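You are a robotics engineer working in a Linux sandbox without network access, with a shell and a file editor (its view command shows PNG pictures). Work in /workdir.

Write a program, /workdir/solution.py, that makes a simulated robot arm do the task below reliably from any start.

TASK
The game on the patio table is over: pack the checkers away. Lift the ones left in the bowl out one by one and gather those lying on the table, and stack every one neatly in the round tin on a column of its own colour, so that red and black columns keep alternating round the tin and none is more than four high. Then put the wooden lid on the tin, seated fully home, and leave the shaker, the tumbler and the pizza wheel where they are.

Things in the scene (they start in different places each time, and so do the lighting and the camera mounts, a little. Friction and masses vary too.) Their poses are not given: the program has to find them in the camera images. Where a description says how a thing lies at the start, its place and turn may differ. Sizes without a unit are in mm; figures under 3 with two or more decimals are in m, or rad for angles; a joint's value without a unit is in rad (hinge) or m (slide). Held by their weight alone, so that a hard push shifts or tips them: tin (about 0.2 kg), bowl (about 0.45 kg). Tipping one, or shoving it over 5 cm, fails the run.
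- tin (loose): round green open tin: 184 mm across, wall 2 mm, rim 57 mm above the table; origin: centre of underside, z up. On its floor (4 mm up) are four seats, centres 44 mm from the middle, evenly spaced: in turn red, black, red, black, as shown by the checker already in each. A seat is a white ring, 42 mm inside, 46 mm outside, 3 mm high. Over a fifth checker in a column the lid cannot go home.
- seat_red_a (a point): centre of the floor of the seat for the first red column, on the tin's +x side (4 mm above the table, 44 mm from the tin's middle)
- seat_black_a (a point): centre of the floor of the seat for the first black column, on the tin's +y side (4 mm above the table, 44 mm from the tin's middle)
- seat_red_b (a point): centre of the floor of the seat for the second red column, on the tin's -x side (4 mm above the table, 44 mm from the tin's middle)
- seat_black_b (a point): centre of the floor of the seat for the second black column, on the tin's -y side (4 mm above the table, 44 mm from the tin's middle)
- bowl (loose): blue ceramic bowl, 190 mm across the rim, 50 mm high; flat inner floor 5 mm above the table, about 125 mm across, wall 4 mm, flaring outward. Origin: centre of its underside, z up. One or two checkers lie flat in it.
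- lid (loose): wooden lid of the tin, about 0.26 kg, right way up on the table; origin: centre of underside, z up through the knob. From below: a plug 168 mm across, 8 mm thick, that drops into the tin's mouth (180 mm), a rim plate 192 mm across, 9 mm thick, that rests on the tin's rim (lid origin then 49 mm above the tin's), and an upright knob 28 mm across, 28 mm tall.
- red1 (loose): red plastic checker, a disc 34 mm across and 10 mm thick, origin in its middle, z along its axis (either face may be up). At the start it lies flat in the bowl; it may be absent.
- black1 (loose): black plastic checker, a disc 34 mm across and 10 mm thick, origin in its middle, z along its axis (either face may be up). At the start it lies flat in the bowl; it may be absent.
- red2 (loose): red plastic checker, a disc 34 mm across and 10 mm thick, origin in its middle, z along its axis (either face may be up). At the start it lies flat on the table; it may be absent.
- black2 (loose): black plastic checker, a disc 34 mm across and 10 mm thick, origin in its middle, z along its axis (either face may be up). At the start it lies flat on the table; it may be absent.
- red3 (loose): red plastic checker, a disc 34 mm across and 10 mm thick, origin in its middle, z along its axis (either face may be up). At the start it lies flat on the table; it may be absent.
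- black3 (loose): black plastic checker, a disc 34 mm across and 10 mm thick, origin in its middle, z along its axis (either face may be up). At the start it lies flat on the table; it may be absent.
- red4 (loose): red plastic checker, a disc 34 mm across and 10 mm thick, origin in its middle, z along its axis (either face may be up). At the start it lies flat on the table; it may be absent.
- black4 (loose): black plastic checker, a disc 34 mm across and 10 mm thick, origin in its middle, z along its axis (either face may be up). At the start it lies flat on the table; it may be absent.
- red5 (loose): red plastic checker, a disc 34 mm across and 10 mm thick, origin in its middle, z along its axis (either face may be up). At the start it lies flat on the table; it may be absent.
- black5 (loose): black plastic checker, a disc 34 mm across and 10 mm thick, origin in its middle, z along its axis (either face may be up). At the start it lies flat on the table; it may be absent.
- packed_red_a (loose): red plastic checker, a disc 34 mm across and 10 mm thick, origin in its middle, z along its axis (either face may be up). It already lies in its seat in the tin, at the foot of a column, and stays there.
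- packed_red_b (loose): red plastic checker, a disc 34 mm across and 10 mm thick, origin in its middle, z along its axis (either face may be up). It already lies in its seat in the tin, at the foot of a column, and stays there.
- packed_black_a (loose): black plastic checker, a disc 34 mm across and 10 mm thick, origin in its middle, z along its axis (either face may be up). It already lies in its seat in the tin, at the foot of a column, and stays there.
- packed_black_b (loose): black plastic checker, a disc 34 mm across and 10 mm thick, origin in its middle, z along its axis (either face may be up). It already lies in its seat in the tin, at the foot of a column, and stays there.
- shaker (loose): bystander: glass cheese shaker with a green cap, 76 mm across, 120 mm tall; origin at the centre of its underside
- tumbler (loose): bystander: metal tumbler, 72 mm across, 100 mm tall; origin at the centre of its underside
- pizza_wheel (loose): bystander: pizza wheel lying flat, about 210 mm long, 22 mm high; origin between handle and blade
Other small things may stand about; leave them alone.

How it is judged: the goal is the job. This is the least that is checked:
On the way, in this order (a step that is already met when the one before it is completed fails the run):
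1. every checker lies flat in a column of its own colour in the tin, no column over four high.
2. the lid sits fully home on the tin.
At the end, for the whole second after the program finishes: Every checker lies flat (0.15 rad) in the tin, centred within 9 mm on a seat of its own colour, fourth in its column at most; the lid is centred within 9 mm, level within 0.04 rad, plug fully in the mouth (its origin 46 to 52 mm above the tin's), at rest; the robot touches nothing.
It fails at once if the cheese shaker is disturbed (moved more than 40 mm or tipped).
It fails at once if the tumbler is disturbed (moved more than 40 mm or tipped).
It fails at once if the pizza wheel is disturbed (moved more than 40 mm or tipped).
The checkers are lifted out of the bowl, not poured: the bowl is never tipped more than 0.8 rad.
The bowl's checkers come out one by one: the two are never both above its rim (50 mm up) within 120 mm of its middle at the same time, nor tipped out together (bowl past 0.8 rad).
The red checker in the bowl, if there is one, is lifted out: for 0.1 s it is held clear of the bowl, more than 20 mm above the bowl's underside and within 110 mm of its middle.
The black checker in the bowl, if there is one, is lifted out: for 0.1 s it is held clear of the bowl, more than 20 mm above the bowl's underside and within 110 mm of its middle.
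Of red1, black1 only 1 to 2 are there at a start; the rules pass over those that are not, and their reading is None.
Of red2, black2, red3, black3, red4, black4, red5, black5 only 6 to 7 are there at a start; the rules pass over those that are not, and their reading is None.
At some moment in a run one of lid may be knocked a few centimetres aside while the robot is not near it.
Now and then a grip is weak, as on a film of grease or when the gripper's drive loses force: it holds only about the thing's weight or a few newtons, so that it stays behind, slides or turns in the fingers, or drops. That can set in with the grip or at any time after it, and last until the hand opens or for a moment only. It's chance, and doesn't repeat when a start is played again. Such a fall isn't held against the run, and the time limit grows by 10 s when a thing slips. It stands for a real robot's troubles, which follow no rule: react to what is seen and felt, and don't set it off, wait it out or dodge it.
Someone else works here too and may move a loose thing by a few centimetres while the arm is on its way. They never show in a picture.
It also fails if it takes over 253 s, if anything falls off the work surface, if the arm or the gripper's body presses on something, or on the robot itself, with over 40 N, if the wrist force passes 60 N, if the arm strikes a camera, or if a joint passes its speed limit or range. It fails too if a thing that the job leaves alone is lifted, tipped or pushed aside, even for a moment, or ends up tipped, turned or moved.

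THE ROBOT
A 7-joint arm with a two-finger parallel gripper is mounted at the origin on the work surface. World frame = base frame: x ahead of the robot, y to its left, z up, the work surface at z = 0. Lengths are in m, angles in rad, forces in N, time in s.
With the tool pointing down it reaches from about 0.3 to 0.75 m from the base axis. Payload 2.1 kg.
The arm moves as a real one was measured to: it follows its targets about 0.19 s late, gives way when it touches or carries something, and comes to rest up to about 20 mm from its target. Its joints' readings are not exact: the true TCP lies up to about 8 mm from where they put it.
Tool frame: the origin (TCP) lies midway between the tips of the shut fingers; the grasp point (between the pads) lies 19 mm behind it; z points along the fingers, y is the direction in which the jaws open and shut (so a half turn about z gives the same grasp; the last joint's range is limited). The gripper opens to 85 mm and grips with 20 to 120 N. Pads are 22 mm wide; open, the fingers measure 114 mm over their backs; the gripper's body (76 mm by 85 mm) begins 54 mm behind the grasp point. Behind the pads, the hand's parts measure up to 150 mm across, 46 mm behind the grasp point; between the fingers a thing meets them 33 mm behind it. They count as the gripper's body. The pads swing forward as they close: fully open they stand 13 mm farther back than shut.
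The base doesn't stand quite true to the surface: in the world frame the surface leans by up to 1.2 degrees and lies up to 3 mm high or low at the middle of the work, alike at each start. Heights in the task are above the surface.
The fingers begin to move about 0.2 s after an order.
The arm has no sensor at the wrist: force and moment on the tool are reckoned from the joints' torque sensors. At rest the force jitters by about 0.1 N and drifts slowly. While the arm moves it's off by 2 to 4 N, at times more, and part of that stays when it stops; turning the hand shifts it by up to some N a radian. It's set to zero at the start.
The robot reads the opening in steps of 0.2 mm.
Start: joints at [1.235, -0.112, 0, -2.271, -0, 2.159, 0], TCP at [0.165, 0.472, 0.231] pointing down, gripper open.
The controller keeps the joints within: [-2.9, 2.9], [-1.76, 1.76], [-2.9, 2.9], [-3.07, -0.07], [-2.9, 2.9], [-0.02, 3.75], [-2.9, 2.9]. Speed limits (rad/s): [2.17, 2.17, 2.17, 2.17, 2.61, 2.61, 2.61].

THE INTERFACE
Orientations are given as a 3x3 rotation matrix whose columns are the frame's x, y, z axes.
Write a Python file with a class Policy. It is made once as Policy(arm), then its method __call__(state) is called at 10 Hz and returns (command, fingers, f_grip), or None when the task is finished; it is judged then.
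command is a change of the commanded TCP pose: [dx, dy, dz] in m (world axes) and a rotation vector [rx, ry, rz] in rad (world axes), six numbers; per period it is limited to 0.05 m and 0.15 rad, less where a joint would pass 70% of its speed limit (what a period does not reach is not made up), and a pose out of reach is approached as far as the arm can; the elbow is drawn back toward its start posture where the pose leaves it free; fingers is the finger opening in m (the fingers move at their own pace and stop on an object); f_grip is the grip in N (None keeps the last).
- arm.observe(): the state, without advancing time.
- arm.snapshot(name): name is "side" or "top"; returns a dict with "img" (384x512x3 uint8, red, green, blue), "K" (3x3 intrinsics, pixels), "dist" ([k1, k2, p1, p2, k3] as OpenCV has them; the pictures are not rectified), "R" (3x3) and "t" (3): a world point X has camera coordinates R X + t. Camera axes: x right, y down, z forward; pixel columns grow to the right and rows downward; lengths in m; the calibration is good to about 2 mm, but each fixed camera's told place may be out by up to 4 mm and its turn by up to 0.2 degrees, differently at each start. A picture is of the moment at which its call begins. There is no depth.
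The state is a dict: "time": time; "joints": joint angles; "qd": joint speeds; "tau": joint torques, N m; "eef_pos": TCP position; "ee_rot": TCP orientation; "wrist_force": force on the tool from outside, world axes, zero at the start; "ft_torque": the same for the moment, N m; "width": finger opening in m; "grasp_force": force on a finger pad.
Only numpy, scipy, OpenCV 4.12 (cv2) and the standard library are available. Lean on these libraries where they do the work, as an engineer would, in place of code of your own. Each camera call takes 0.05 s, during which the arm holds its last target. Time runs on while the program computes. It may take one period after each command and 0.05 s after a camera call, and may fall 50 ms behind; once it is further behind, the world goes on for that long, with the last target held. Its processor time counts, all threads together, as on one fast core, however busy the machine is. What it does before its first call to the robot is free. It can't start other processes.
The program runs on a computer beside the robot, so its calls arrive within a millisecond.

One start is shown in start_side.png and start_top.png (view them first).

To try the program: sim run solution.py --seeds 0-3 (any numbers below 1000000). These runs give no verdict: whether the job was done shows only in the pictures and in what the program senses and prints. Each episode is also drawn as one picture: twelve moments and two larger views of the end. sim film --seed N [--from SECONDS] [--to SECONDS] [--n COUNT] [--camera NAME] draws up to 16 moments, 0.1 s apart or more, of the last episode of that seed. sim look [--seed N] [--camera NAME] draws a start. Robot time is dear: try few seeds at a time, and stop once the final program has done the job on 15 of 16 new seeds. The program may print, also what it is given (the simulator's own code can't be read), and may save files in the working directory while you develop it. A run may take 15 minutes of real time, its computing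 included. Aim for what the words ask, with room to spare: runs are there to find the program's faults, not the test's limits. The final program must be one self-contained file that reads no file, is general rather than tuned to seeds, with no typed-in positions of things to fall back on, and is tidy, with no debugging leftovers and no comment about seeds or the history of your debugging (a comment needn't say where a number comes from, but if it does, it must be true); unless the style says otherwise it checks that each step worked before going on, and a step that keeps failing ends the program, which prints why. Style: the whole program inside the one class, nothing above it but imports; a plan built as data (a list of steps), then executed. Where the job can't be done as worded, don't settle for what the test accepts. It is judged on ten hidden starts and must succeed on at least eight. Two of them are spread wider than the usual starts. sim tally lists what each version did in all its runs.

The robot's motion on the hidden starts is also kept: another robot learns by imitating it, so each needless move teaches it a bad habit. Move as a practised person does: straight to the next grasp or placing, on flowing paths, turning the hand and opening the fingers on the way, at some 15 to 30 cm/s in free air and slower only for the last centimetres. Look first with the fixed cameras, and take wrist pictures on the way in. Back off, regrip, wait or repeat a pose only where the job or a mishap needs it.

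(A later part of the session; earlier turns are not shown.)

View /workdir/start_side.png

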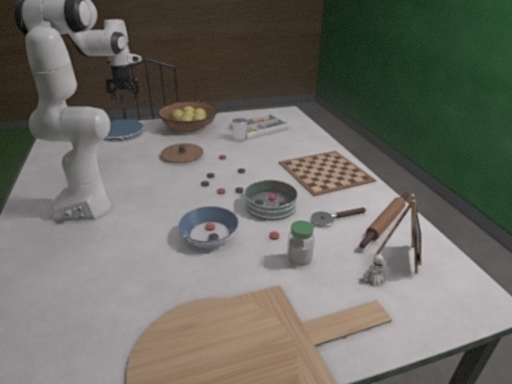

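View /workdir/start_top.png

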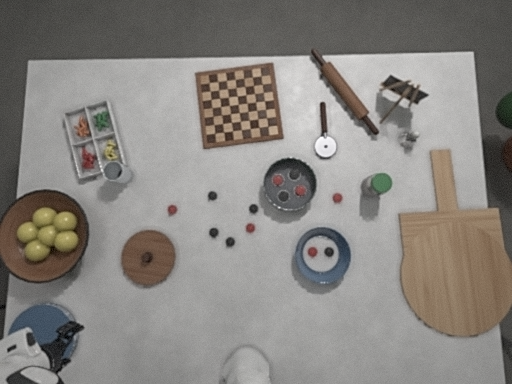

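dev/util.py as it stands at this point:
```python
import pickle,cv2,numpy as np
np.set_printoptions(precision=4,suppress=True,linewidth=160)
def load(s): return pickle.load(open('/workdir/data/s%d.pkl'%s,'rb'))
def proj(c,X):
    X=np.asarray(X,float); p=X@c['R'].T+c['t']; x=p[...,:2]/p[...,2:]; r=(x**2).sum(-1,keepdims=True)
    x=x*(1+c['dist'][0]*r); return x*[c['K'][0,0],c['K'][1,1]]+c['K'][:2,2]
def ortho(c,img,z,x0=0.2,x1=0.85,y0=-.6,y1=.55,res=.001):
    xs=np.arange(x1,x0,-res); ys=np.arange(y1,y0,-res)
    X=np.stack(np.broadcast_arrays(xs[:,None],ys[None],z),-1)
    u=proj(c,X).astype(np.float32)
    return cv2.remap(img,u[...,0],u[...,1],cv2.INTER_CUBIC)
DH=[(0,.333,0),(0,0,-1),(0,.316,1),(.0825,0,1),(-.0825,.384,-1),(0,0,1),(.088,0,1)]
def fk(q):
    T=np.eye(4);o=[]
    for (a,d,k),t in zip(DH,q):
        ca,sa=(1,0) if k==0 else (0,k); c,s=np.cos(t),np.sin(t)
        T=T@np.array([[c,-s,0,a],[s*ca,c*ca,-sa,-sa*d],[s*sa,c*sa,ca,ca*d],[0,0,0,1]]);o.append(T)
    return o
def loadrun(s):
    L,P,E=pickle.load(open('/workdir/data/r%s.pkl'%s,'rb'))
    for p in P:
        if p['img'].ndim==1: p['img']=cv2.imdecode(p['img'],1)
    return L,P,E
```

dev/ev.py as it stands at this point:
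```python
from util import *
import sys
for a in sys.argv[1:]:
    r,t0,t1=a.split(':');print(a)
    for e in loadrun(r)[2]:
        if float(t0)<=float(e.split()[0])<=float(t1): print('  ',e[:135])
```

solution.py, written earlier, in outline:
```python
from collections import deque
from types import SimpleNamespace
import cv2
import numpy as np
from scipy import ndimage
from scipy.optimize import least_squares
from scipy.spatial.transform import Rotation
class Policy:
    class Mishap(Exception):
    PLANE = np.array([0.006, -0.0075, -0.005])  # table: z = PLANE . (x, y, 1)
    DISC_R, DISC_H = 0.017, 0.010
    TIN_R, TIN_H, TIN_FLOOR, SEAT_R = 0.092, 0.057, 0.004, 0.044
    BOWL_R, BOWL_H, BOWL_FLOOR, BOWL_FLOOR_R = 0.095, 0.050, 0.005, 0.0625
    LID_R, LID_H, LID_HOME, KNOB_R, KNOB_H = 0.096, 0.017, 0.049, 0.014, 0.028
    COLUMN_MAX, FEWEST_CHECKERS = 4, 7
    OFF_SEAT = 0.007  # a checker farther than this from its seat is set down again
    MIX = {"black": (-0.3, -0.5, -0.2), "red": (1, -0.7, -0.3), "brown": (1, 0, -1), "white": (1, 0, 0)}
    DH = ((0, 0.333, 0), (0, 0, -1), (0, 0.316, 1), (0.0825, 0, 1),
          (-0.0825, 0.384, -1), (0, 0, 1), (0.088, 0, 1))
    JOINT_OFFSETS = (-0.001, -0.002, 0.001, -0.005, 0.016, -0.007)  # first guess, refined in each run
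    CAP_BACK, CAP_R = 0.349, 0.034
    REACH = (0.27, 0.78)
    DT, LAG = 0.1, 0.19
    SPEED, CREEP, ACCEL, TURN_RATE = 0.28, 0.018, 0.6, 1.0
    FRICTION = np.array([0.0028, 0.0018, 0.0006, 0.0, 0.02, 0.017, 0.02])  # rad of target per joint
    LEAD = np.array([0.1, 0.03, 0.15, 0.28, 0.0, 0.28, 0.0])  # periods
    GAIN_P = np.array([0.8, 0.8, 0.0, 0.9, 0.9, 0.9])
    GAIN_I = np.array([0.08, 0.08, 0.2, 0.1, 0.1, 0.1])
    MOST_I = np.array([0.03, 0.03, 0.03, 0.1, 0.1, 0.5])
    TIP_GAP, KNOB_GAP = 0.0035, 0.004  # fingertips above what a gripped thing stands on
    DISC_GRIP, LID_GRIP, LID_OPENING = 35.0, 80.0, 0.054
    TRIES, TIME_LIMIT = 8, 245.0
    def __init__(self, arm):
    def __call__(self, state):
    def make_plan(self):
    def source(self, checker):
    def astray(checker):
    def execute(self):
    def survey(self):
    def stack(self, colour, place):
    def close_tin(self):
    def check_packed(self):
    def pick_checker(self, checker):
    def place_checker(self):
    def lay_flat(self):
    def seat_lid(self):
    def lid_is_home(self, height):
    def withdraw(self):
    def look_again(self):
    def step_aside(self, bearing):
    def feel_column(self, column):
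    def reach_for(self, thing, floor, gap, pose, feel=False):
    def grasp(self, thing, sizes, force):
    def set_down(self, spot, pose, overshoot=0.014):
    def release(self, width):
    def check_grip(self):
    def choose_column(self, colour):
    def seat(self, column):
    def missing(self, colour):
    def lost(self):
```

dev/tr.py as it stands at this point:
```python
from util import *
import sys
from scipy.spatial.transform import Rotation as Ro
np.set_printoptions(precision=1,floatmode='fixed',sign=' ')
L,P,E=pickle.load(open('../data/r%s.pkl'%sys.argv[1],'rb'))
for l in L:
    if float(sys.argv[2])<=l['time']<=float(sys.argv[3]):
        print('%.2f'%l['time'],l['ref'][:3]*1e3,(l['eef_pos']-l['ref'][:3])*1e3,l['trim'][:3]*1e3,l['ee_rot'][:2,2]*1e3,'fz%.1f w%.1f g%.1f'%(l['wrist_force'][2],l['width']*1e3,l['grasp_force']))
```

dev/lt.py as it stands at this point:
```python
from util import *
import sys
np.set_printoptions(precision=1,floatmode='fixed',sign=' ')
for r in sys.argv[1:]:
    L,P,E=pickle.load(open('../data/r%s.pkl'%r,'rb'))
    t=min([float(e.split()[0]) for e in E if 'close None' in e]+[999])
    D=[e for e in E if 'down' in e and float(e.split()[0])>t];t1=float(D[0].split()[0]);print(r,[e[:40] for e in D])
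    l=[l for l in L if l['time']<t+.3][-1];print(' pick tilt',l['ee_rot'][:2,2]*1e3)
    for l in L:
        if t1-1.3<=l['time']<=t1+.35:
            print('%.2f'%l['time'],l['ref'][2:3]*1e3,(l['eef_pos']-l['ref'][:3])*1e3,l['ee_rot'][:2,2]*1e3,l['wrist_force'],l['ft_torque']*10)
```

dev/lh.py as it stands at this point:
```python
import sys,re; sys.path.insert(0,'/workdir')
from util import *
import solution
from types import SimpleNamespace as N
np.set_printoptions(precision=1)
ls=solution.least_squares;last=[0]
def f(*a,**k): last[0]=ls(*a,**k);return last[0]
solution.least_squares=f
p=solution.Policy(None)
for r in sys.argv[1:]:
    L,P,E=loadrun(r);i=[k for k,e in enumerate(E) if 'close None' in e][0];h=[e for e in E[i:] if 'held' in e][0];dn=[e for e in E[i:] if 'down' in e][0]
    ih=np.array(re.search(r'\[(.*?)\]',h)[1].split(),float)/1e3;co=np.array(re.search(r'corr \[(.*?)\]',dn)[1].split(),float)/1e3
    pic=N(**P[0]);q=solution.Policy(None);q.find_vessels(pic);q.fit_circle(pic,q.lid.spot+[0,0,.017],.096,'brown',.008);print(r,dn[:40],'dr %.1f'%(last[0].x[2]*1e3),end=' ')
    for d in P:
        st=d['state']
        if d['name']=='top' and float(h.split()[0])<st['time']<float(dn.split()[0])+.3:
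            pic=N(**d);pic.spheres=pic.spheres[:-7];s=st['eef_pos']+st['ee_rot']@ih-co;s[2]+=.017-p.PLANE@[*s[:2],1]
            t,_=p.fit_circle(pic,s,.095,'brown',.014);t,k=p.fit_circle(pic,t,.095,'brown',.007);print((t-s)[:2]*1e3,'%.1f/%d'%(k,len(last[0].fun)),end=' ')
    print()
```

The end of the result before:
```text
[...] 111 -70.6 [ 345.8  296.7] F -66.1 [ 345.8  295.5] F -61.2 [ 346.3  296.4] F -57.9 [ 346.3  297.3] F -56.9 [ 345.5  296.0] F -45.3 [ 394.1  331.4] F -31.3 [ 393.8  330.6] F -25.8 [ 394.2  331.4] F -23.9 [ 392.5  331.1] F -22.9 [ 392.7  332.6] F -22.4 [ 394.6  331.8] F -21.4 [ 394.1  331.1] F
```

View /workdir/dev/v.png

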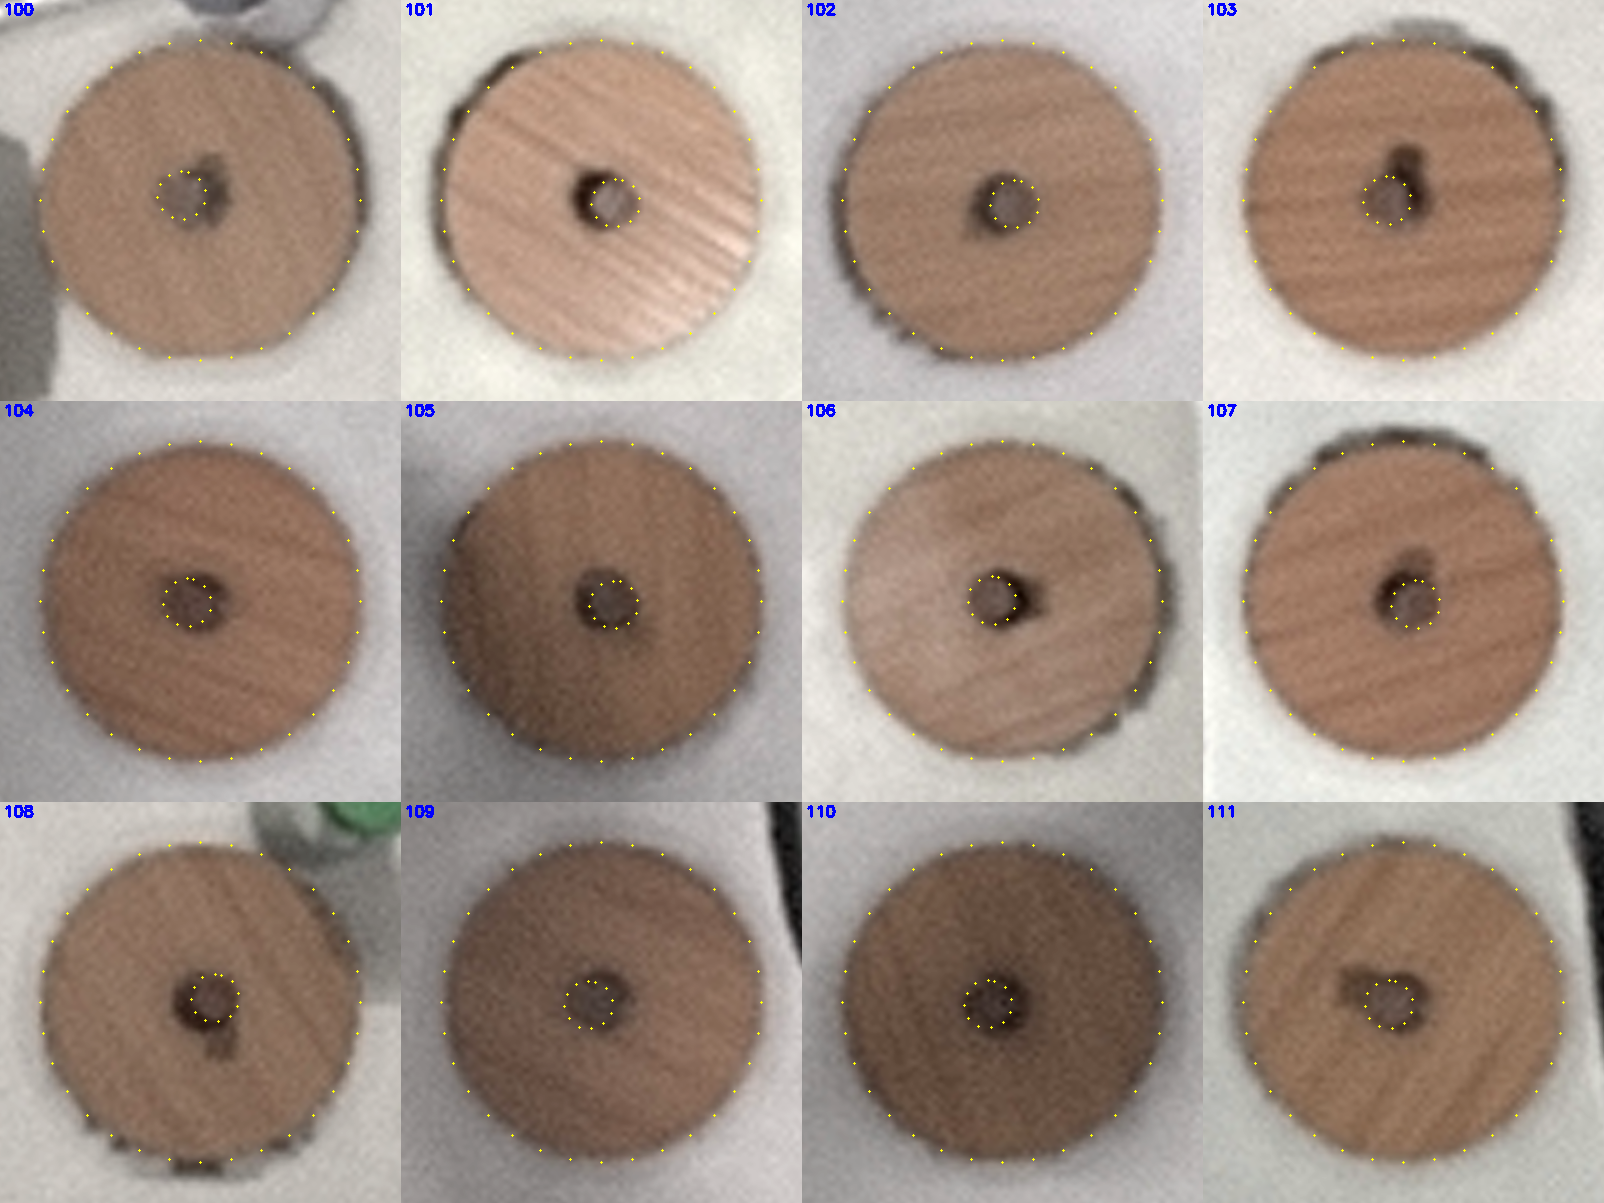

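```bash
cd /workdir/dev && python3 - <<'E'
import pickle,re
for r in range(100,112):
    L,P,E=pickle.load(open('../data/r%s.pkl'%r,'rb'))
    t=min([float(e.split()[0]) for e in E if 'close None' in e]+[999])
    D=[(float(e.split()[0]),re.search(r'corr (\[.*?\])',e)[1]) for e in E if 'down' in e]
    print(r,*[d for tt,d in D if tt<t][-4:],'|',*[d for tt,d in D if tt>t][:3])
E
cat > lv2.py <<'E'
import sys,re; sys.path.insert(0,'/workdir')
from util import *
from solution import Policy
from types import SimpleNamespace as N
p=Policy(None);o=[]
for r in sys.argv[1:]:
    L,P,E=loadrun(r);i=[k for k,e in enumerate(E) if 'close None' in e][0];h=[e for e in E[i:] if 'held' in e][0];dn=[e for e in E[i:] if 'down' in e][0]
    ih=np.array(re.search(r'\[(.*?)\]',h)[1].split(),float)/1e3;co=np.array(re.search(r'corr \[(.*?)\]',dn)[1].split(),float)/1e3
    t0,t1=float(h.split()[0]),float(dn.split()[0]);S=[d for d in P if d['name']=='side' and t0<d['state']['time']<t1]
    for d in S[1],S[-1]:
        pic=N(**d);st=d['state'];s=st['eef_pos']+st['ee_rot']@ih-co;s[2]-=p.PLANE@[*s[:2],1]
        u=p.project(pic,p.world(s))[0];Z=7
        im=cv2.resize(cv2.getRectSubPix(pic.img,(75,57),tuple(u)),None,fx=Z,fy=Z,interpolation=cv2.INTER_CUBIC);im=(np.clip(im/200,0,1)**.8*255).astype('uint8')
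        for c,R in((s+[0,0,.017],.096),(np.r_[d['tin'][:2],0],.092)):
            for v in p.project(pic,p.world(p.hoop(c,R)[::2])): cv2.circle(im,tuple(((v-u+[37.5,28.5])*Z).astype(int)),1,(255,255,0),-1)
        cv2.putText(im,r,(3,16),0,.6,(255,255,0),2);o.append(im)
cv2.imwrite('v.png',np.vstack([np.hstack(o[i:i+4]) for i in range(0,len(o),4)])[...,::-1])
E
python3 lv2.py 100 101 103 105 108 109
```

View /workdir/dev/v.png

```text
100 [6.4 1.8 2.5] [6.3 1.7 2.5] [5.9 0.9 2.6] [5.9 0.8 2.6] | [6.2 1.5 2.7] [6.2 1.4 2.7]
101 [ 4.  -3.9  2.6] [ 3.8 -4.6  2.5] [ 4.6 -4.1  2.6] [ 3.9 -4.8  2.7] | [ 4.3 -3.7  2.6] [ 4.3 -3.8  2.6]
102 [ 1.4 -4.5  2.2] [ 1.3 -4.6  2.3] [ 1.6 -3.9  2.2] [ 0.9 -4.8  2.2] | [ 1.1 -5.   2.2]
103 [ 2.6 -7.7  2. ] [ 3.1 -7.4  2. ] [ 3.1 -7.1  1.9] [ 2.9 -6.9  2. ] | [ 3.5 -6.3  2.5] [ 3.5 -6.3  2.5]
104 [ 9.  -3.9  2.4] [ 8.8 -4.4  2.4] [ 9.6 -3.6  2.3] [ 8.9 -5.1  2.5] | [ 9.1 -4.8  2.5] [ 9.1 -4.9  2.5] [ 9.  -4.9  2.5]
105 [ 1.2 -6.9  2.3] [ 1.1 -7.6  2.2] [ 1.1 -7.6  2.3] [ 1.2 -7.1  2.3] | [ 1.  -8.   2.5] [ 1.  -8.   2.5]
106 [ 6.1 -2.1  1.5] [ 6.6 -1.   1.8] [ 6.7 -0.9  1.6] [ 6.4 -1.1  2. ] | [ 6.6 -1.1  2.3]
107 [ 6.4 -0.8  2.6] [ 6.  -1.1  2.6] [ 6.7 -0.6  2.8] [ 6.6 -0.8  2.8] | [ 6.1 -1.1  2.7]
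108 [7.1 0.  2.3] [ 6.9 -0.5  2.3] [ 6.6 -0.9  2.3] [ 6.6 -1.4  2.4] | [ 6.4 -1.4  2.3] [ 6.4 -1.4  2.3] [ 6.3 -1.4  2.3]
109 [4.1 1.5 2.3] [4.1 1.4 2.3] [4.3 1.9 2.2] [4.3 2.5 2.3] | [4.4 2.4 2.6]
110 [10.8 -1.4  2.3] [10.8 -1.4  2.2] [10.9 -1.9  2.3] [10.9 -2.   2.3] | [11.  -2.   2.4]
111 [ 5.8 -1.1  2.5] [ 5.4 -1.6  2.4] [ 5.3 -1.6  2.4] [ 4.9 -1.5  2.4] | [ 5.  -1.7  2.5]
```

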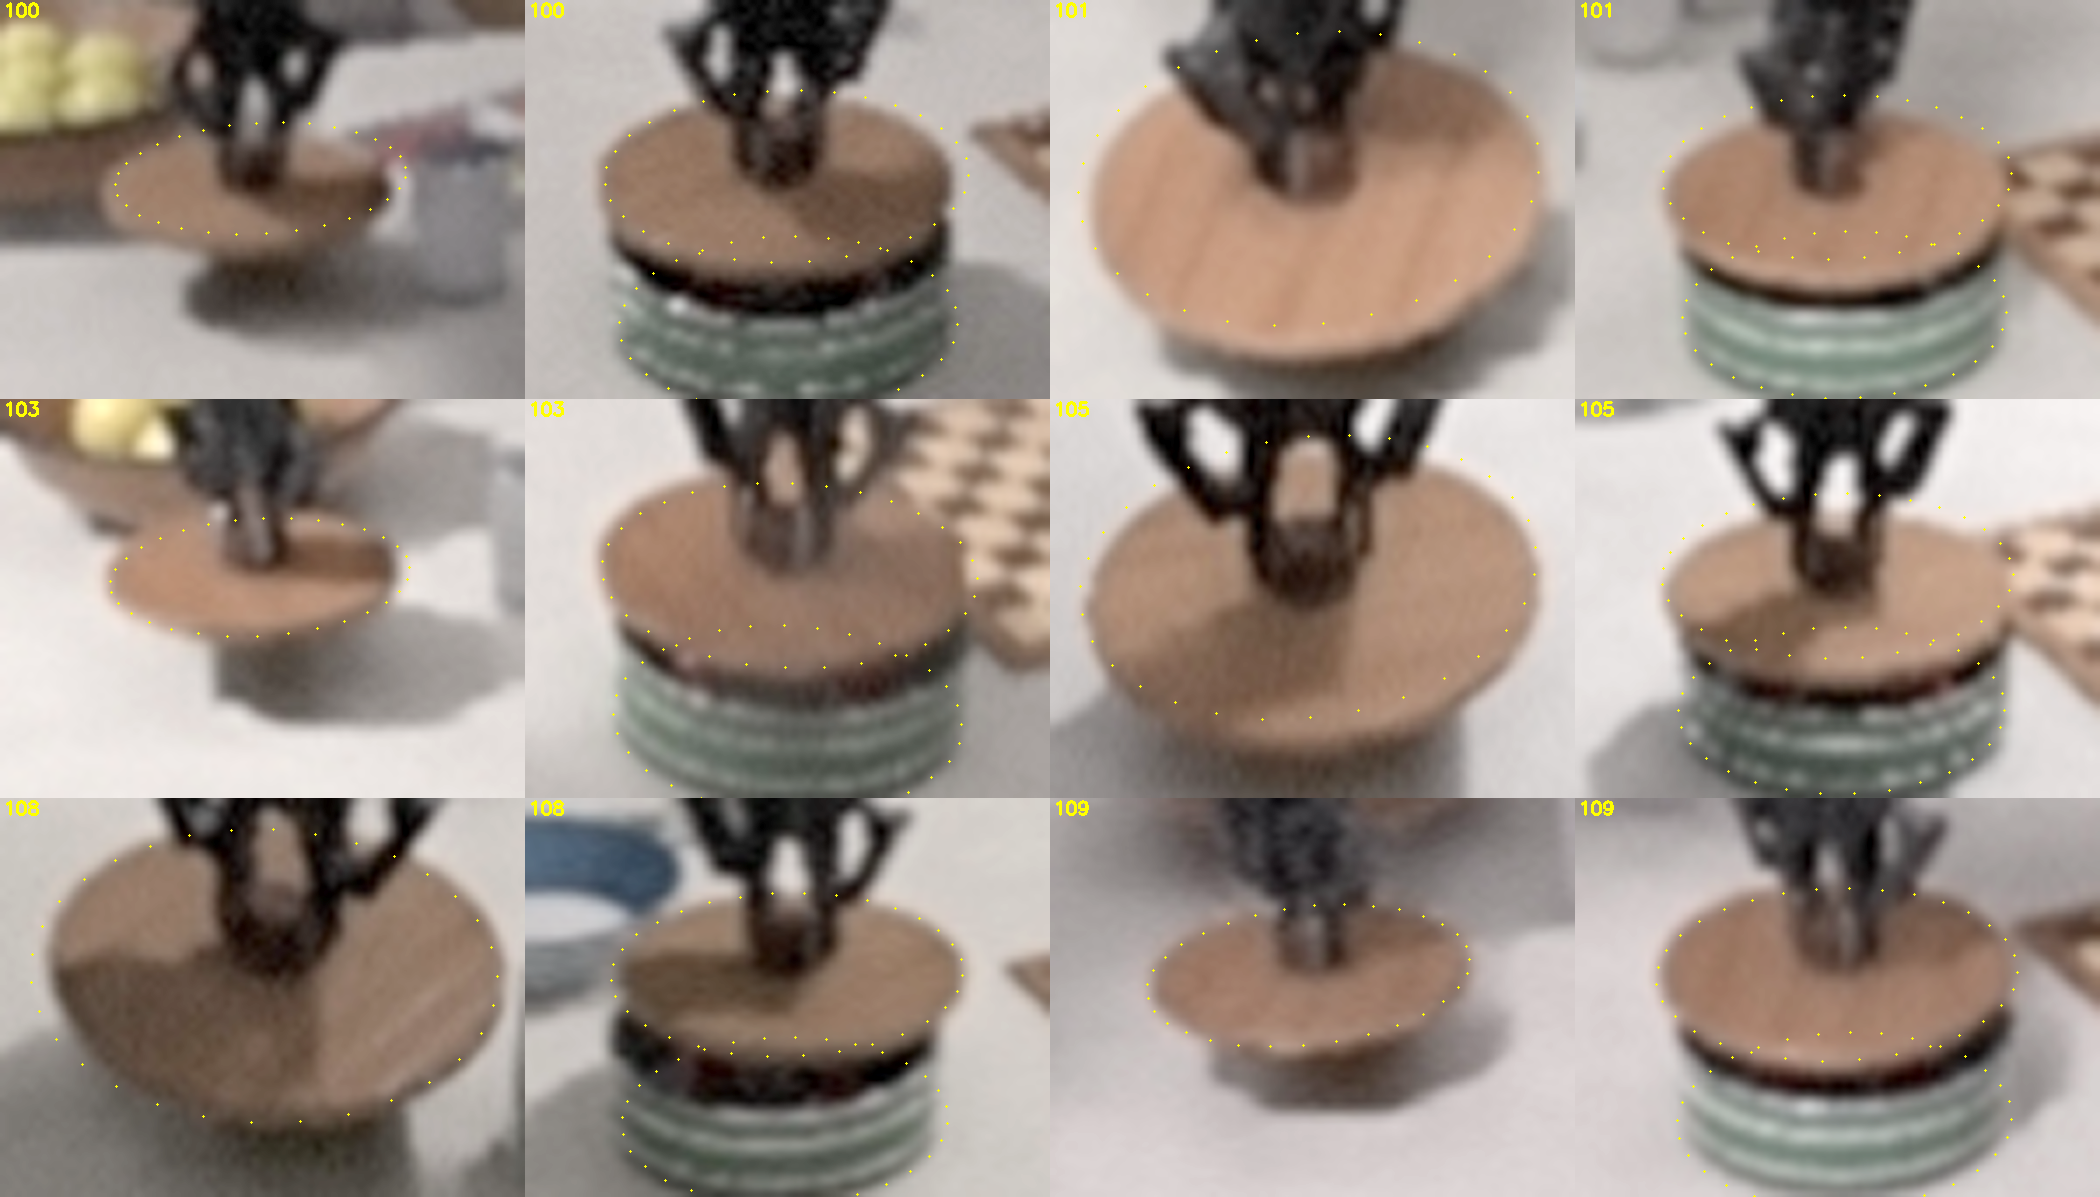

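```bash
cd /workdir/dev && python3 ev.py 108:60:73; python3 tr.py 108 65.5 69.5; python3 - <<'E'
import sys; sys.path.insert(0,'/workdir')
from util import *
from solution import Policy
from types import SimpleNamespace as N
p=Policy(None);L,P,E=loadrun(108);o=[]
for n in('side','top'):
  for d in [d for d in P if d['name']==n and 63<d['state']['time']<69.3][-8:]:
    pic=N(**d);c=np.array([.5507,-.3953,.017]);u=p.project(pic,p.world(c))[0];Z=5
    im=cv2.resize(cv2.getRectSubPix(pic.img,(91,81),tuple(u)),None,fx=Z,fy=Z,interpolation=cv2.INTER_CUBIC);im=(np.clip(im/200,0,1)**.7*255).astype('uint8')
    for v in p.project(pic,p.world(p.hoop(c,.096)[::2])): cv2.circle(im,tuple(((v-u+[45.5,40.5])*Z).astype(int)),1,(255,255,0),-1)
    cv2.putText(im,'%.1f'%d['state']['time'],(3,16),0,.6,(255,255,0),2);o.append(im)
while len(o)%4:o.append(o[0]*0)
cv2.imwrite('v.png',np.vstack([np.hstack(o[i:i+4]) for i in range(0,len(o),4)])[...,::-1])
E
```

View /workdir/dev/v.png

```text
108:60:73
   61.3 down early -0.8 err [-0.3 -1.6] corr [ 6.6 -1.4  2.4] load [ 0.5  0.3  1.8  0.   0.  -0. ]
   61.4 scan
   61.6 pose [ 550.7 -395.3   21. ] yaw -2.30 lean 0.0 w 54 room 13.0
   66.7 touch innov [-0.6]
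   67.5 COLS r3[1.6 0.5] b3*[-1.  -1.1] r3[ 1.9 -0.5] b3[-0.1 -0.4]
   67.5 scan
   67.5 close None None [ 0.5 -0.2 15.1]
   68.0 held [ 0.2  0.  18.5] 26.3 60.1
   72.5 down early 0.7 err [ 1.1 -2.9] corr [ 6.4 -1.4  2.3] load [-0.6  2.1  4.5  0.5  0.1  0. ]
65.51 [ 553.2 -399.8   20.7] [-0.6  2.6  8.0] [ 9.1 -6.0  0.3] [ 7.2 -4.0] fz0.6 w54.0 g0.0
65.66 [ 553.2 -399.8   18.9] [-0.4  2.4  6.0] [ 9.0 -6.3 -0.0] [ 8.1 -2.5] fz0.6 w54.0 g0.0
65.76 [ 553.1 -399.8   17.1] [-0.1  2.4  5.8] [ 8.8 -6.7 -0.2] [ 8.5 -1.8] fz0.9 w54.0 g0.0
65.86 [ 553.1 -399.8   17.1] [ 0.2  2.5  4.0] [ 8.2 -7.2 -0.6] [ 9.1 -1.4] fz1.4 w54.0 g0.0
65.96 [ 553.1 -399.8   17.1] [ 0.4  2.6  2.1] [ 7.7 -7.8 -0.8] [ 9.8 -1.0] fz1.1 w54.0 g0.0
66.06 [ 553.1 -399.8   17.1] [ 0.4  2.6  0.5] [ 7.5 -8.3 -0.9] [ 9.7 -0.5] fz0.6 w54.0 g0.0
66.16 [ 553.1 -399.8   17.1] [ 0.3  2.5 -0.4] [ 7.4 -8.6 -0.8] [ 9.4 -0.4] fz1.0 w54.0 g0.2
66.26 [ 553.1 -399.8   17.1] [ 0.4  2.2 -0.4] [ 7.1 -8.7 -0.8] [ 8.9 -1.6] fz0.1 w54.0 g0.0
66.36 [ 553.1 -399.8   15.3] [ 0.3  1.7  1.6] [ 7.5 -8.6 -0.6] [ 7.7 -3.7] fz0.5 w54.0 g0.0
66.46 [ 553.1 -399.8   13.5] [ 0.1  1.4  3.4] [ 7.7 -8.3 -0.6] [ 6.8 -5.1] fz0.1 w54.0 g0.0
66.56 [ 553.1 -399.8   11.7] [ 0.1  1.2  4.9] [ 7.6 -8.2 -0.7] [ 7.3 -5.1] fz1.2 w54.0 g0.5
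66.66 [ 553.1 -399.8   23.6] [ 0.2  1.3 -7.1] [-0.9 -2.1 -2.1] [ 8.1 -4.4] fz2.7 w54.0 g1.1
66.76 [ 553.1 -399.8   23.6] [ 0.2  1.2 -7.1] [ 0.6 -3.2 -2.1] [ 8.7 -3.6] fz3.4 w54.0 g1.5
66.86 [ 553.1 -399.8   23.6] [-0.0  1.3 -6.9] [ 0.7 -3.3 -2.0] [ 6.5 -3.3] fz0.2 w54.0 g0.0
66.96 [ 553.1 -399.8   23.6] [-0.5  1.8 -6.7] [ 1.0 -4.2 -0.6] [ 3.1 -2.4] fz0.2 w54.0 g0.0
67.06 [ 553.1 -399.8   23.6] [-0.4  1.9 -6.8] [ 1.0 -4.4  0.8] [ 2.7 -2.8] fz0.3 w54.0 g0.0
67.16 [ 553.1 -399.8   23.6] [-0.4  1.6 -6.6] [ 1.0 -4.3  2.1] [ 2.8 -3.2] fz0.1 w54.0 g0.0
67.26 [ 553.1 -399.8   23.6] [-0.3  1.0 -6.2] [ 0.9 -4.0  3.3] [ 3.3 -4.1] fz0.5 w54.0 g0.0
67.36 [ 553.1 -399.8   23.6] [ 0.1  0.4 -5.7] [ 0.5 -3.5  4.5] [ 4.3 -5.1] fz0.5 w54.0 g0.0
67.46 [ 553.1 -399.8   23.6] [ 0.7  0.0 -5.1] [ 0.0 -3.3  5.5] [ 5.2 -5.9] fz0.1 w54.0 g0.0
67.72 [ 553.1 -399.8   23.6] [ 1.0  0.2 -3.7] [-0.4 -3.5  6.3] [ 5.0 -5.9] fz-0.8 w54.0 g0.0
67.82 [ 553.1 -399.8   23.6] [ 1.0  0.3 -3.3] [-0.4 -3.6  6.9] [ 4.6 -5.8] fz-0.7 w54.0 g0.0
67.92 [ 553.1 -399.8   23.6] [ 0.9  0.2 -2.7] [-0.3 -3.6  7.5] [ 4.3 -5.8] fz-1.1 w40.7 g0.0
68.02 [ 553.1 -399.8   27.6] [ 0.8 -0.1 -5.7] [-0.9 -3.0  7.6] [ 4.4 -5.9] fz-1.5 w26.3 g60.1
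68.12 [ 553.1 -399.8   33.0] [  0.6  -0.1 -10.4] [-1.0 -3.1  7.7] [ 3.8 -5.2] fz-4.8 w25.8 g78.7
68.22 [ 553.1 -399.8   40.3] [  0.2   0.1 -17.7] [-1.1 -3.2  7.9] [ 2.0 -4.6] fz-4.5 w25.8 g78.7
68.37 [ 553.1 -399.8   50.1] [ -0.6   0.7 -25.8] [-1.4 -3.4  8.2] [-1.9 -3.5] fz-4.1 w25.8 g78.7
68.47 [ 553.1 -399.8   63.4] [ -0.9   0.8 -35.7] [-2.0 -3.4  8.5] [-3.8 -3.3] fz-4.7 w25.8 g78.7
68.62 [ 553.1 -399.8   81.3] [ -0.9   0.7 -43.3] [-2.7 -3.5  8.7] [-5.8 -3.8] fz-4.0 w25.8 g78.7
68.72 [ 553.1 -399.8  105.3] [ -1.0   0.6 -58.2] [-3.1 -2.9  8.8] [-7.5 -4.2] fz-5.3 w25.8 g78.7
68.87 [ 553.1 -399.8  133.3] [ -1.1   0.2 -66.8] [-3.1 -2.6  9.4] [-11.2  -4.6] fz-4.5 w25.8 g78.7
68.97 [ 553.4 -395.9  160.3] [ -1.5  -3.6 -78.2] [-3.0 -1.6  8.8] [-13.6  -3.5] fz-4.8 w25.8 g78.7
69.12 [ 555.2 -371.0  171.8] [ -2.8 -28.5 -57.6] [-1.1 -0.5  4.4] [-15.4  -1.8] fz-4.2 w25.8 g78.7
69.22 [ 557.2 -343.3  174.7] [ -4.5 -54.9 -38.4] [ 3.7 -3.3  4.8] [-14.3  -1.5] fz-3.3 w25.8 g78.7
69.37 [ 559.2 -315.3  175.0] [ -0.9 -70.1 -12.1] [ 4.1 -3.5  4.9] [-1.8 -5.2] fz-2.1 w25.8 g78.8
69.47 [ 561.2 -287.4  175.0] [  1.8 -81.0  -4.5] [ 4.3 -3.5  5.3] [ 1.3 -6.7] fz-2.6 w25.8 g78.8
```

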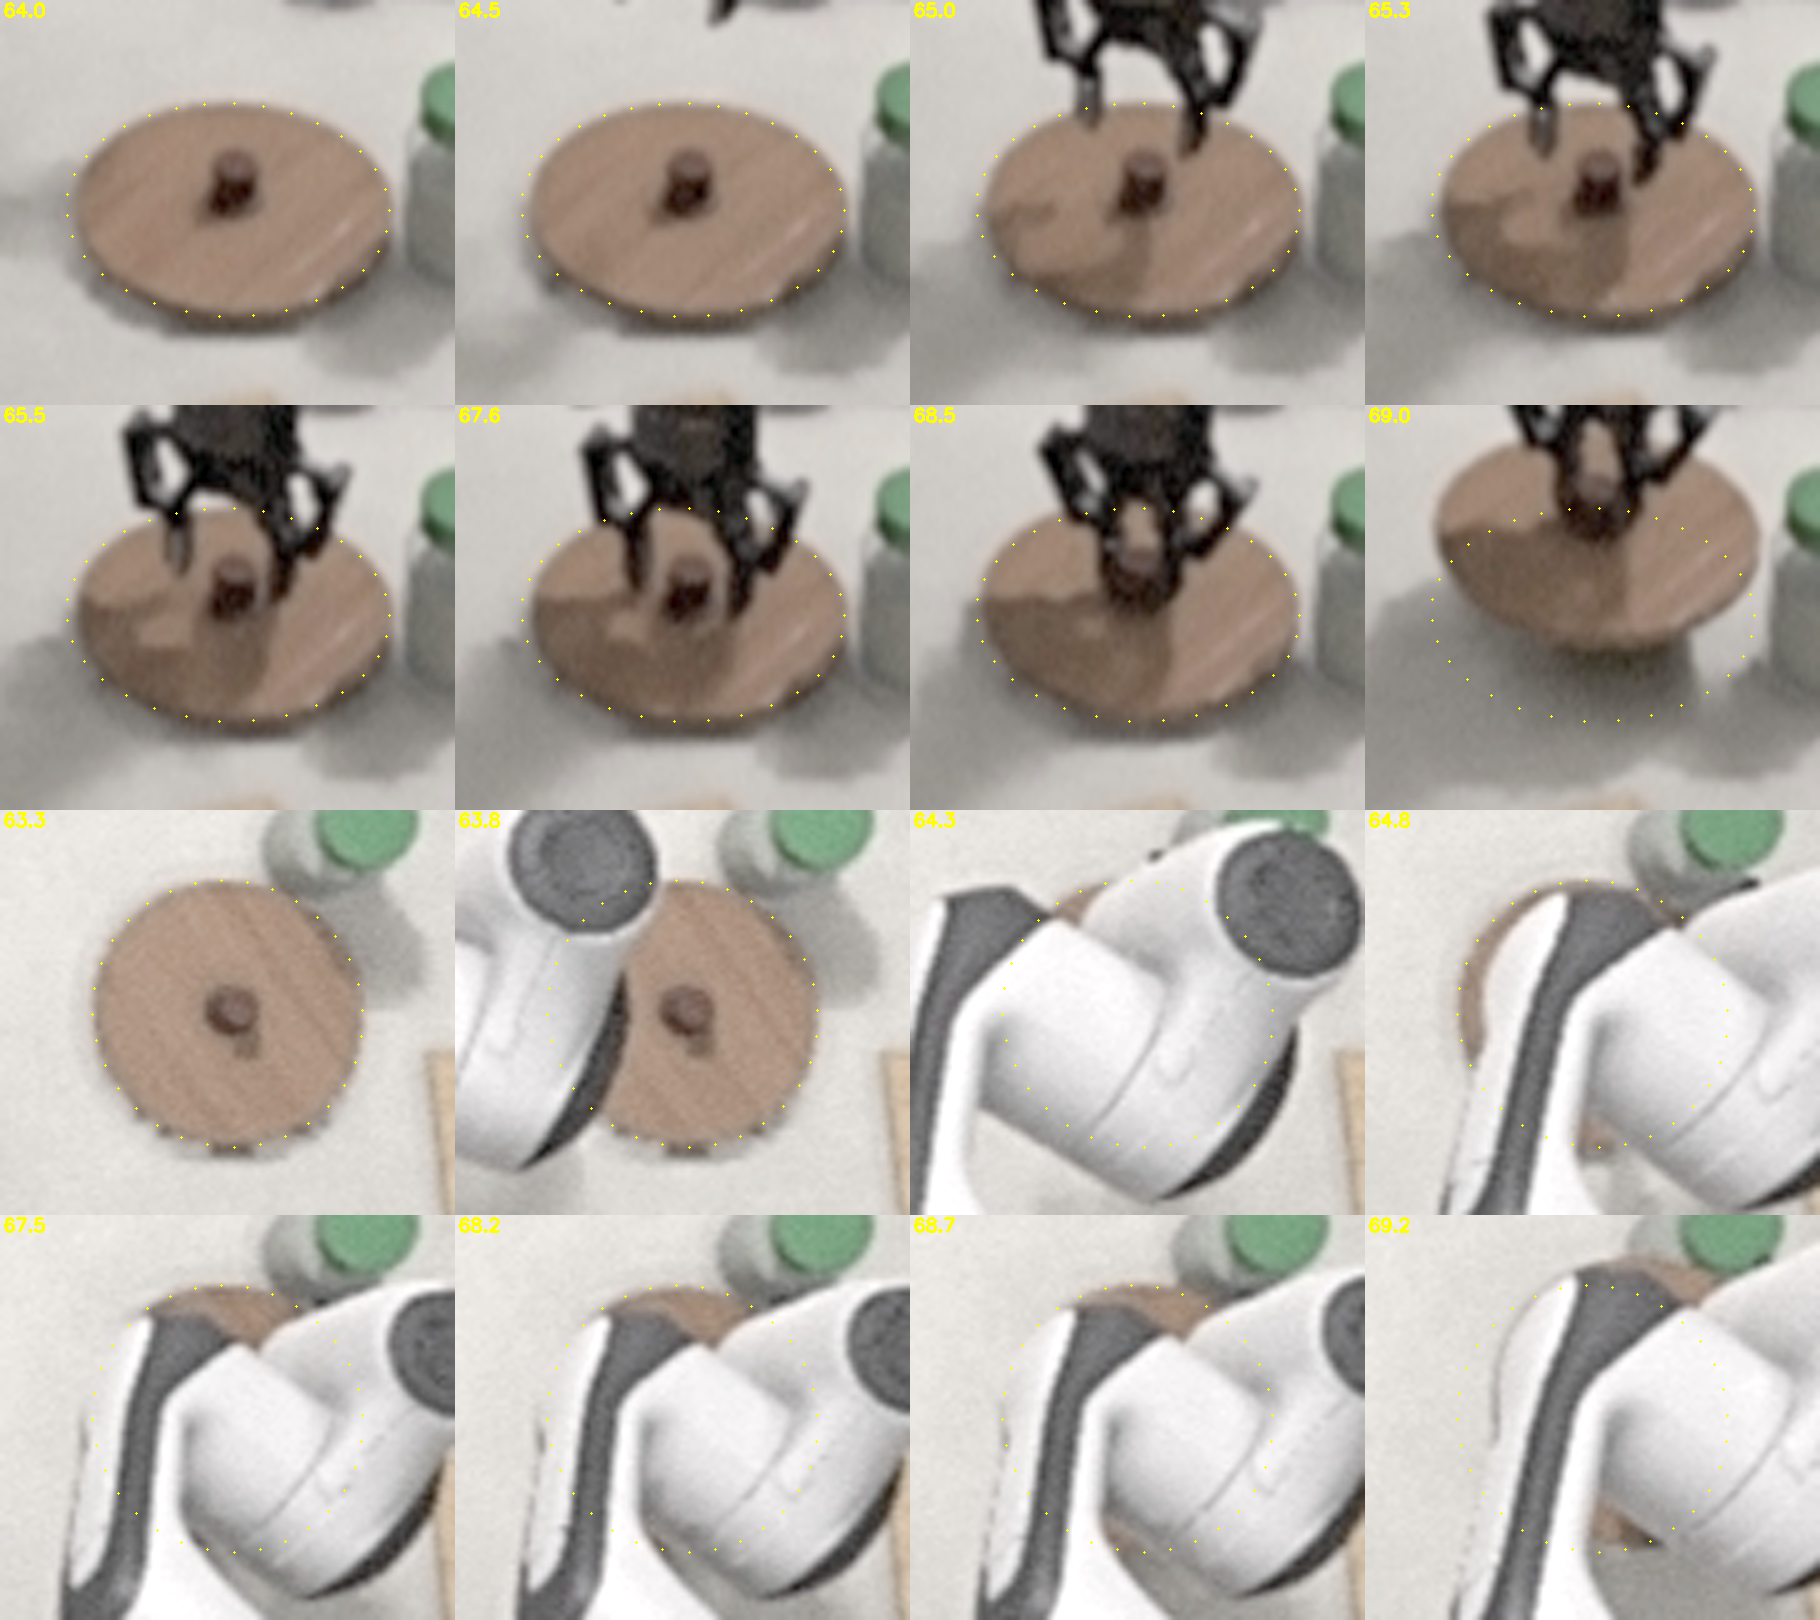

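```bash
cd /workdir/dev && python3 - <<'E'
import sys; sys.path.insert(0,'/workdir')
from util import *
from solution import Policy
from types import SimpleNamespace as N
p=Policy(None);L,P,E=loadrun(108);o=[]
tin=[d for d in P if d['state']['time']<68][-1]['tin']
for n,ts in(('side',(0,60.5,70.5,71,71.5,72,73.7,77.3)),('top',(70.2,70.7,71.2,78))):
  for t in ts:
    d=min([d for d in P if d['name']==n],key=lambda d:abs(d['state']['time']-t))
    pic=N(**d);c=np.r_[tin[:2],0];u=p.project(pic,p.world(c+[0,0,.08]))[0];Z=6
    st=d['state'];s=st['eef_pos']+st['ee_rot']@[0,0,.0185]-[.0064,-.0014,.0023];s[2]-=p.PLANE@[*s[:2],1]
    im=cv2.resize(cv2.getRectSubPix(pic.img,(81,91),tuple(u)),None,fx=Z,fy=Z,interpolation=cv2.INTER_CUBIC);im=(np.clip(im/200,0,1)**.7*255).astype('uint8')
    for v in p.project(pic,p.world(np.vstack([p.hoop(c,.092),p.hoop(c+[0,0,.057],.092),p.hoop(s+[0,0,.017],.096)])[::2])): cv2.circle(im,tuple(((v-u+[40.5,45.5])*Z).astype(int)),1,(255,255,0),-1)
    cv2.putText(im,'%.1f'%d['state']['time'],(3,16),0,.6,(255,255,0),2);o.append(im)
cv2.imwrite('v.png',np.vstack([np.hstack(o[i:i+4]) for i in range(0,len(o),4)])[...,::-1])
E
python3 ev.py 108:72:125 | grep -v scan | cut -c1-130
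```

View /workdir/dev/v.png

```text
108:72:125
   72.5 down early 0.7 err [ 1.1 -2.9] corr [ 6.4 -1.4  2.3] load [-0.6  2.1  4.5  0.5  0.1  0. ]
   74.3 down early 0.6 err [ 2.1 -2.8] corr [ 6.4 -1.4  2.3] load [-0.1 -0.9  2.4  0.1 -0.   0. ]
   76.1 down early 0.3 err [ 1.9 -1. ] corr [ 6.3 -1.4  2.3] load [-0.7  1.2  2.2  0.2  0.   0. ]
   77.9 down early 0.3 err [ 1.7 -0.3] corr [ 6.3 -1.5  2.3] load [-0.9  0.1  2.8  0.   0.   0. ]
   80.6 pose [588.3  20.   74.3] yaw -2.29 lean 0.0 w 54 room 13.0
   84.7 close None None [-0.4 -0.  15.6]
   85.1 held [-0.4  0.  18.8] 26.5 69.7
   87.1 down early 1.1 err [2.4 1.4] corr [ 6.3 -1.4  2.3] load [-1.   0.3  2.3 -0.   0.   0. ]
   88.9 down early 1.2 err [ 2.4 -0.3] corr [ 6.3 -1.4  2.3] load [-1.7  0.6  2.7  0.   0.2  0. ]
   90.6 down early 1.8 err [0.1 0.3] corr [ 6.3 -1.4  2.3] load [-1.6  0.6  2.4 -0.   0.1 -0. ]
   92.2 down early 2.2 err [0.2 0.2] corr [ 6.3 -1.5  2.3] load [-0.2 -0.3  4.1 -0.  -0.   0. ]
   95.0 pose [602.1  44.1  74.8] yaw -2.25 lean 0.0 w 54 room 13.0
   99.4 close None None [-0.6  0.  14.7]
   99.8 held [-1.6  0.  18.1] 26.5 64.7
   102.0 down early -2.1 err [2.3 1.1] corr [ 6.3 -1.4  2.3] load [-1.5  0.1  5.7  0.1  0.5 -0. ]
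   102.7 SIDE None [-3.6 -3.7  0. ]
   102.9 SIDE None [-3.6 -3.7  0. ]
   103.2 SIDE None [-3.6 -3.7  0. ]
   103.8 down early 0.1 err [ 0.5 -0. ] corr [ 6.3 -1.5  2.3] load [-1.   0.2  4.1 -0.1  0.2 -0.1]
   104.5 SIDE None [-3.6 -3.7  0. ]
   104.8 SIDE None [-3.6 -3.7  0. ]
   105.5 down early 1.5 err [0.1 0.7] corr [ 6.2 -1.5  2.3] load [-1.7  0.6  2.2 -0.1  0.3 -0. ]
   106.2 SIDE None [-4.  -5.2  0. ]
   107.2 down early 3.2 err [0. 1.] corr [ 6.2 -1.6  2.3] load [-0.7  0.6  1.7 -0.   0.2 -0.1]
   110.0 pose [606.   37.5  74.8] yaw -2.26 lean 0.0 w 54 room 13.0
   114.4 close None None [-0.5 -0.4 14.3]
   114.8 held [-0.6  0.  18.5] 26.3 62.7
   116.7 down early -1.7 err [ 1.  -0.3] corr [ 6.3 -1.4  2.3] load [-0.   0.8  4.3  0.4  0.3  0. ]
   118.7 down early -1.5 err [ 1.2 -0.4] corr [ 6.2 -1.5  2.3] load [-2.1 -0.5  1.9 -0.2  0.3 -0. ]
   120.5 down early -1.0 err [0.6 0.3] corr [ 6.2 -1.5  2.3] load [-1.1  0.1  4.2 -0.1  0.3 -0. ]
   122.5 down early 0.1 err [0.7 0.5] corr [ 6.2 -1.5  2.3] load [-1.9  0.2  2.9 -0.2  0.3 -0.1]
```

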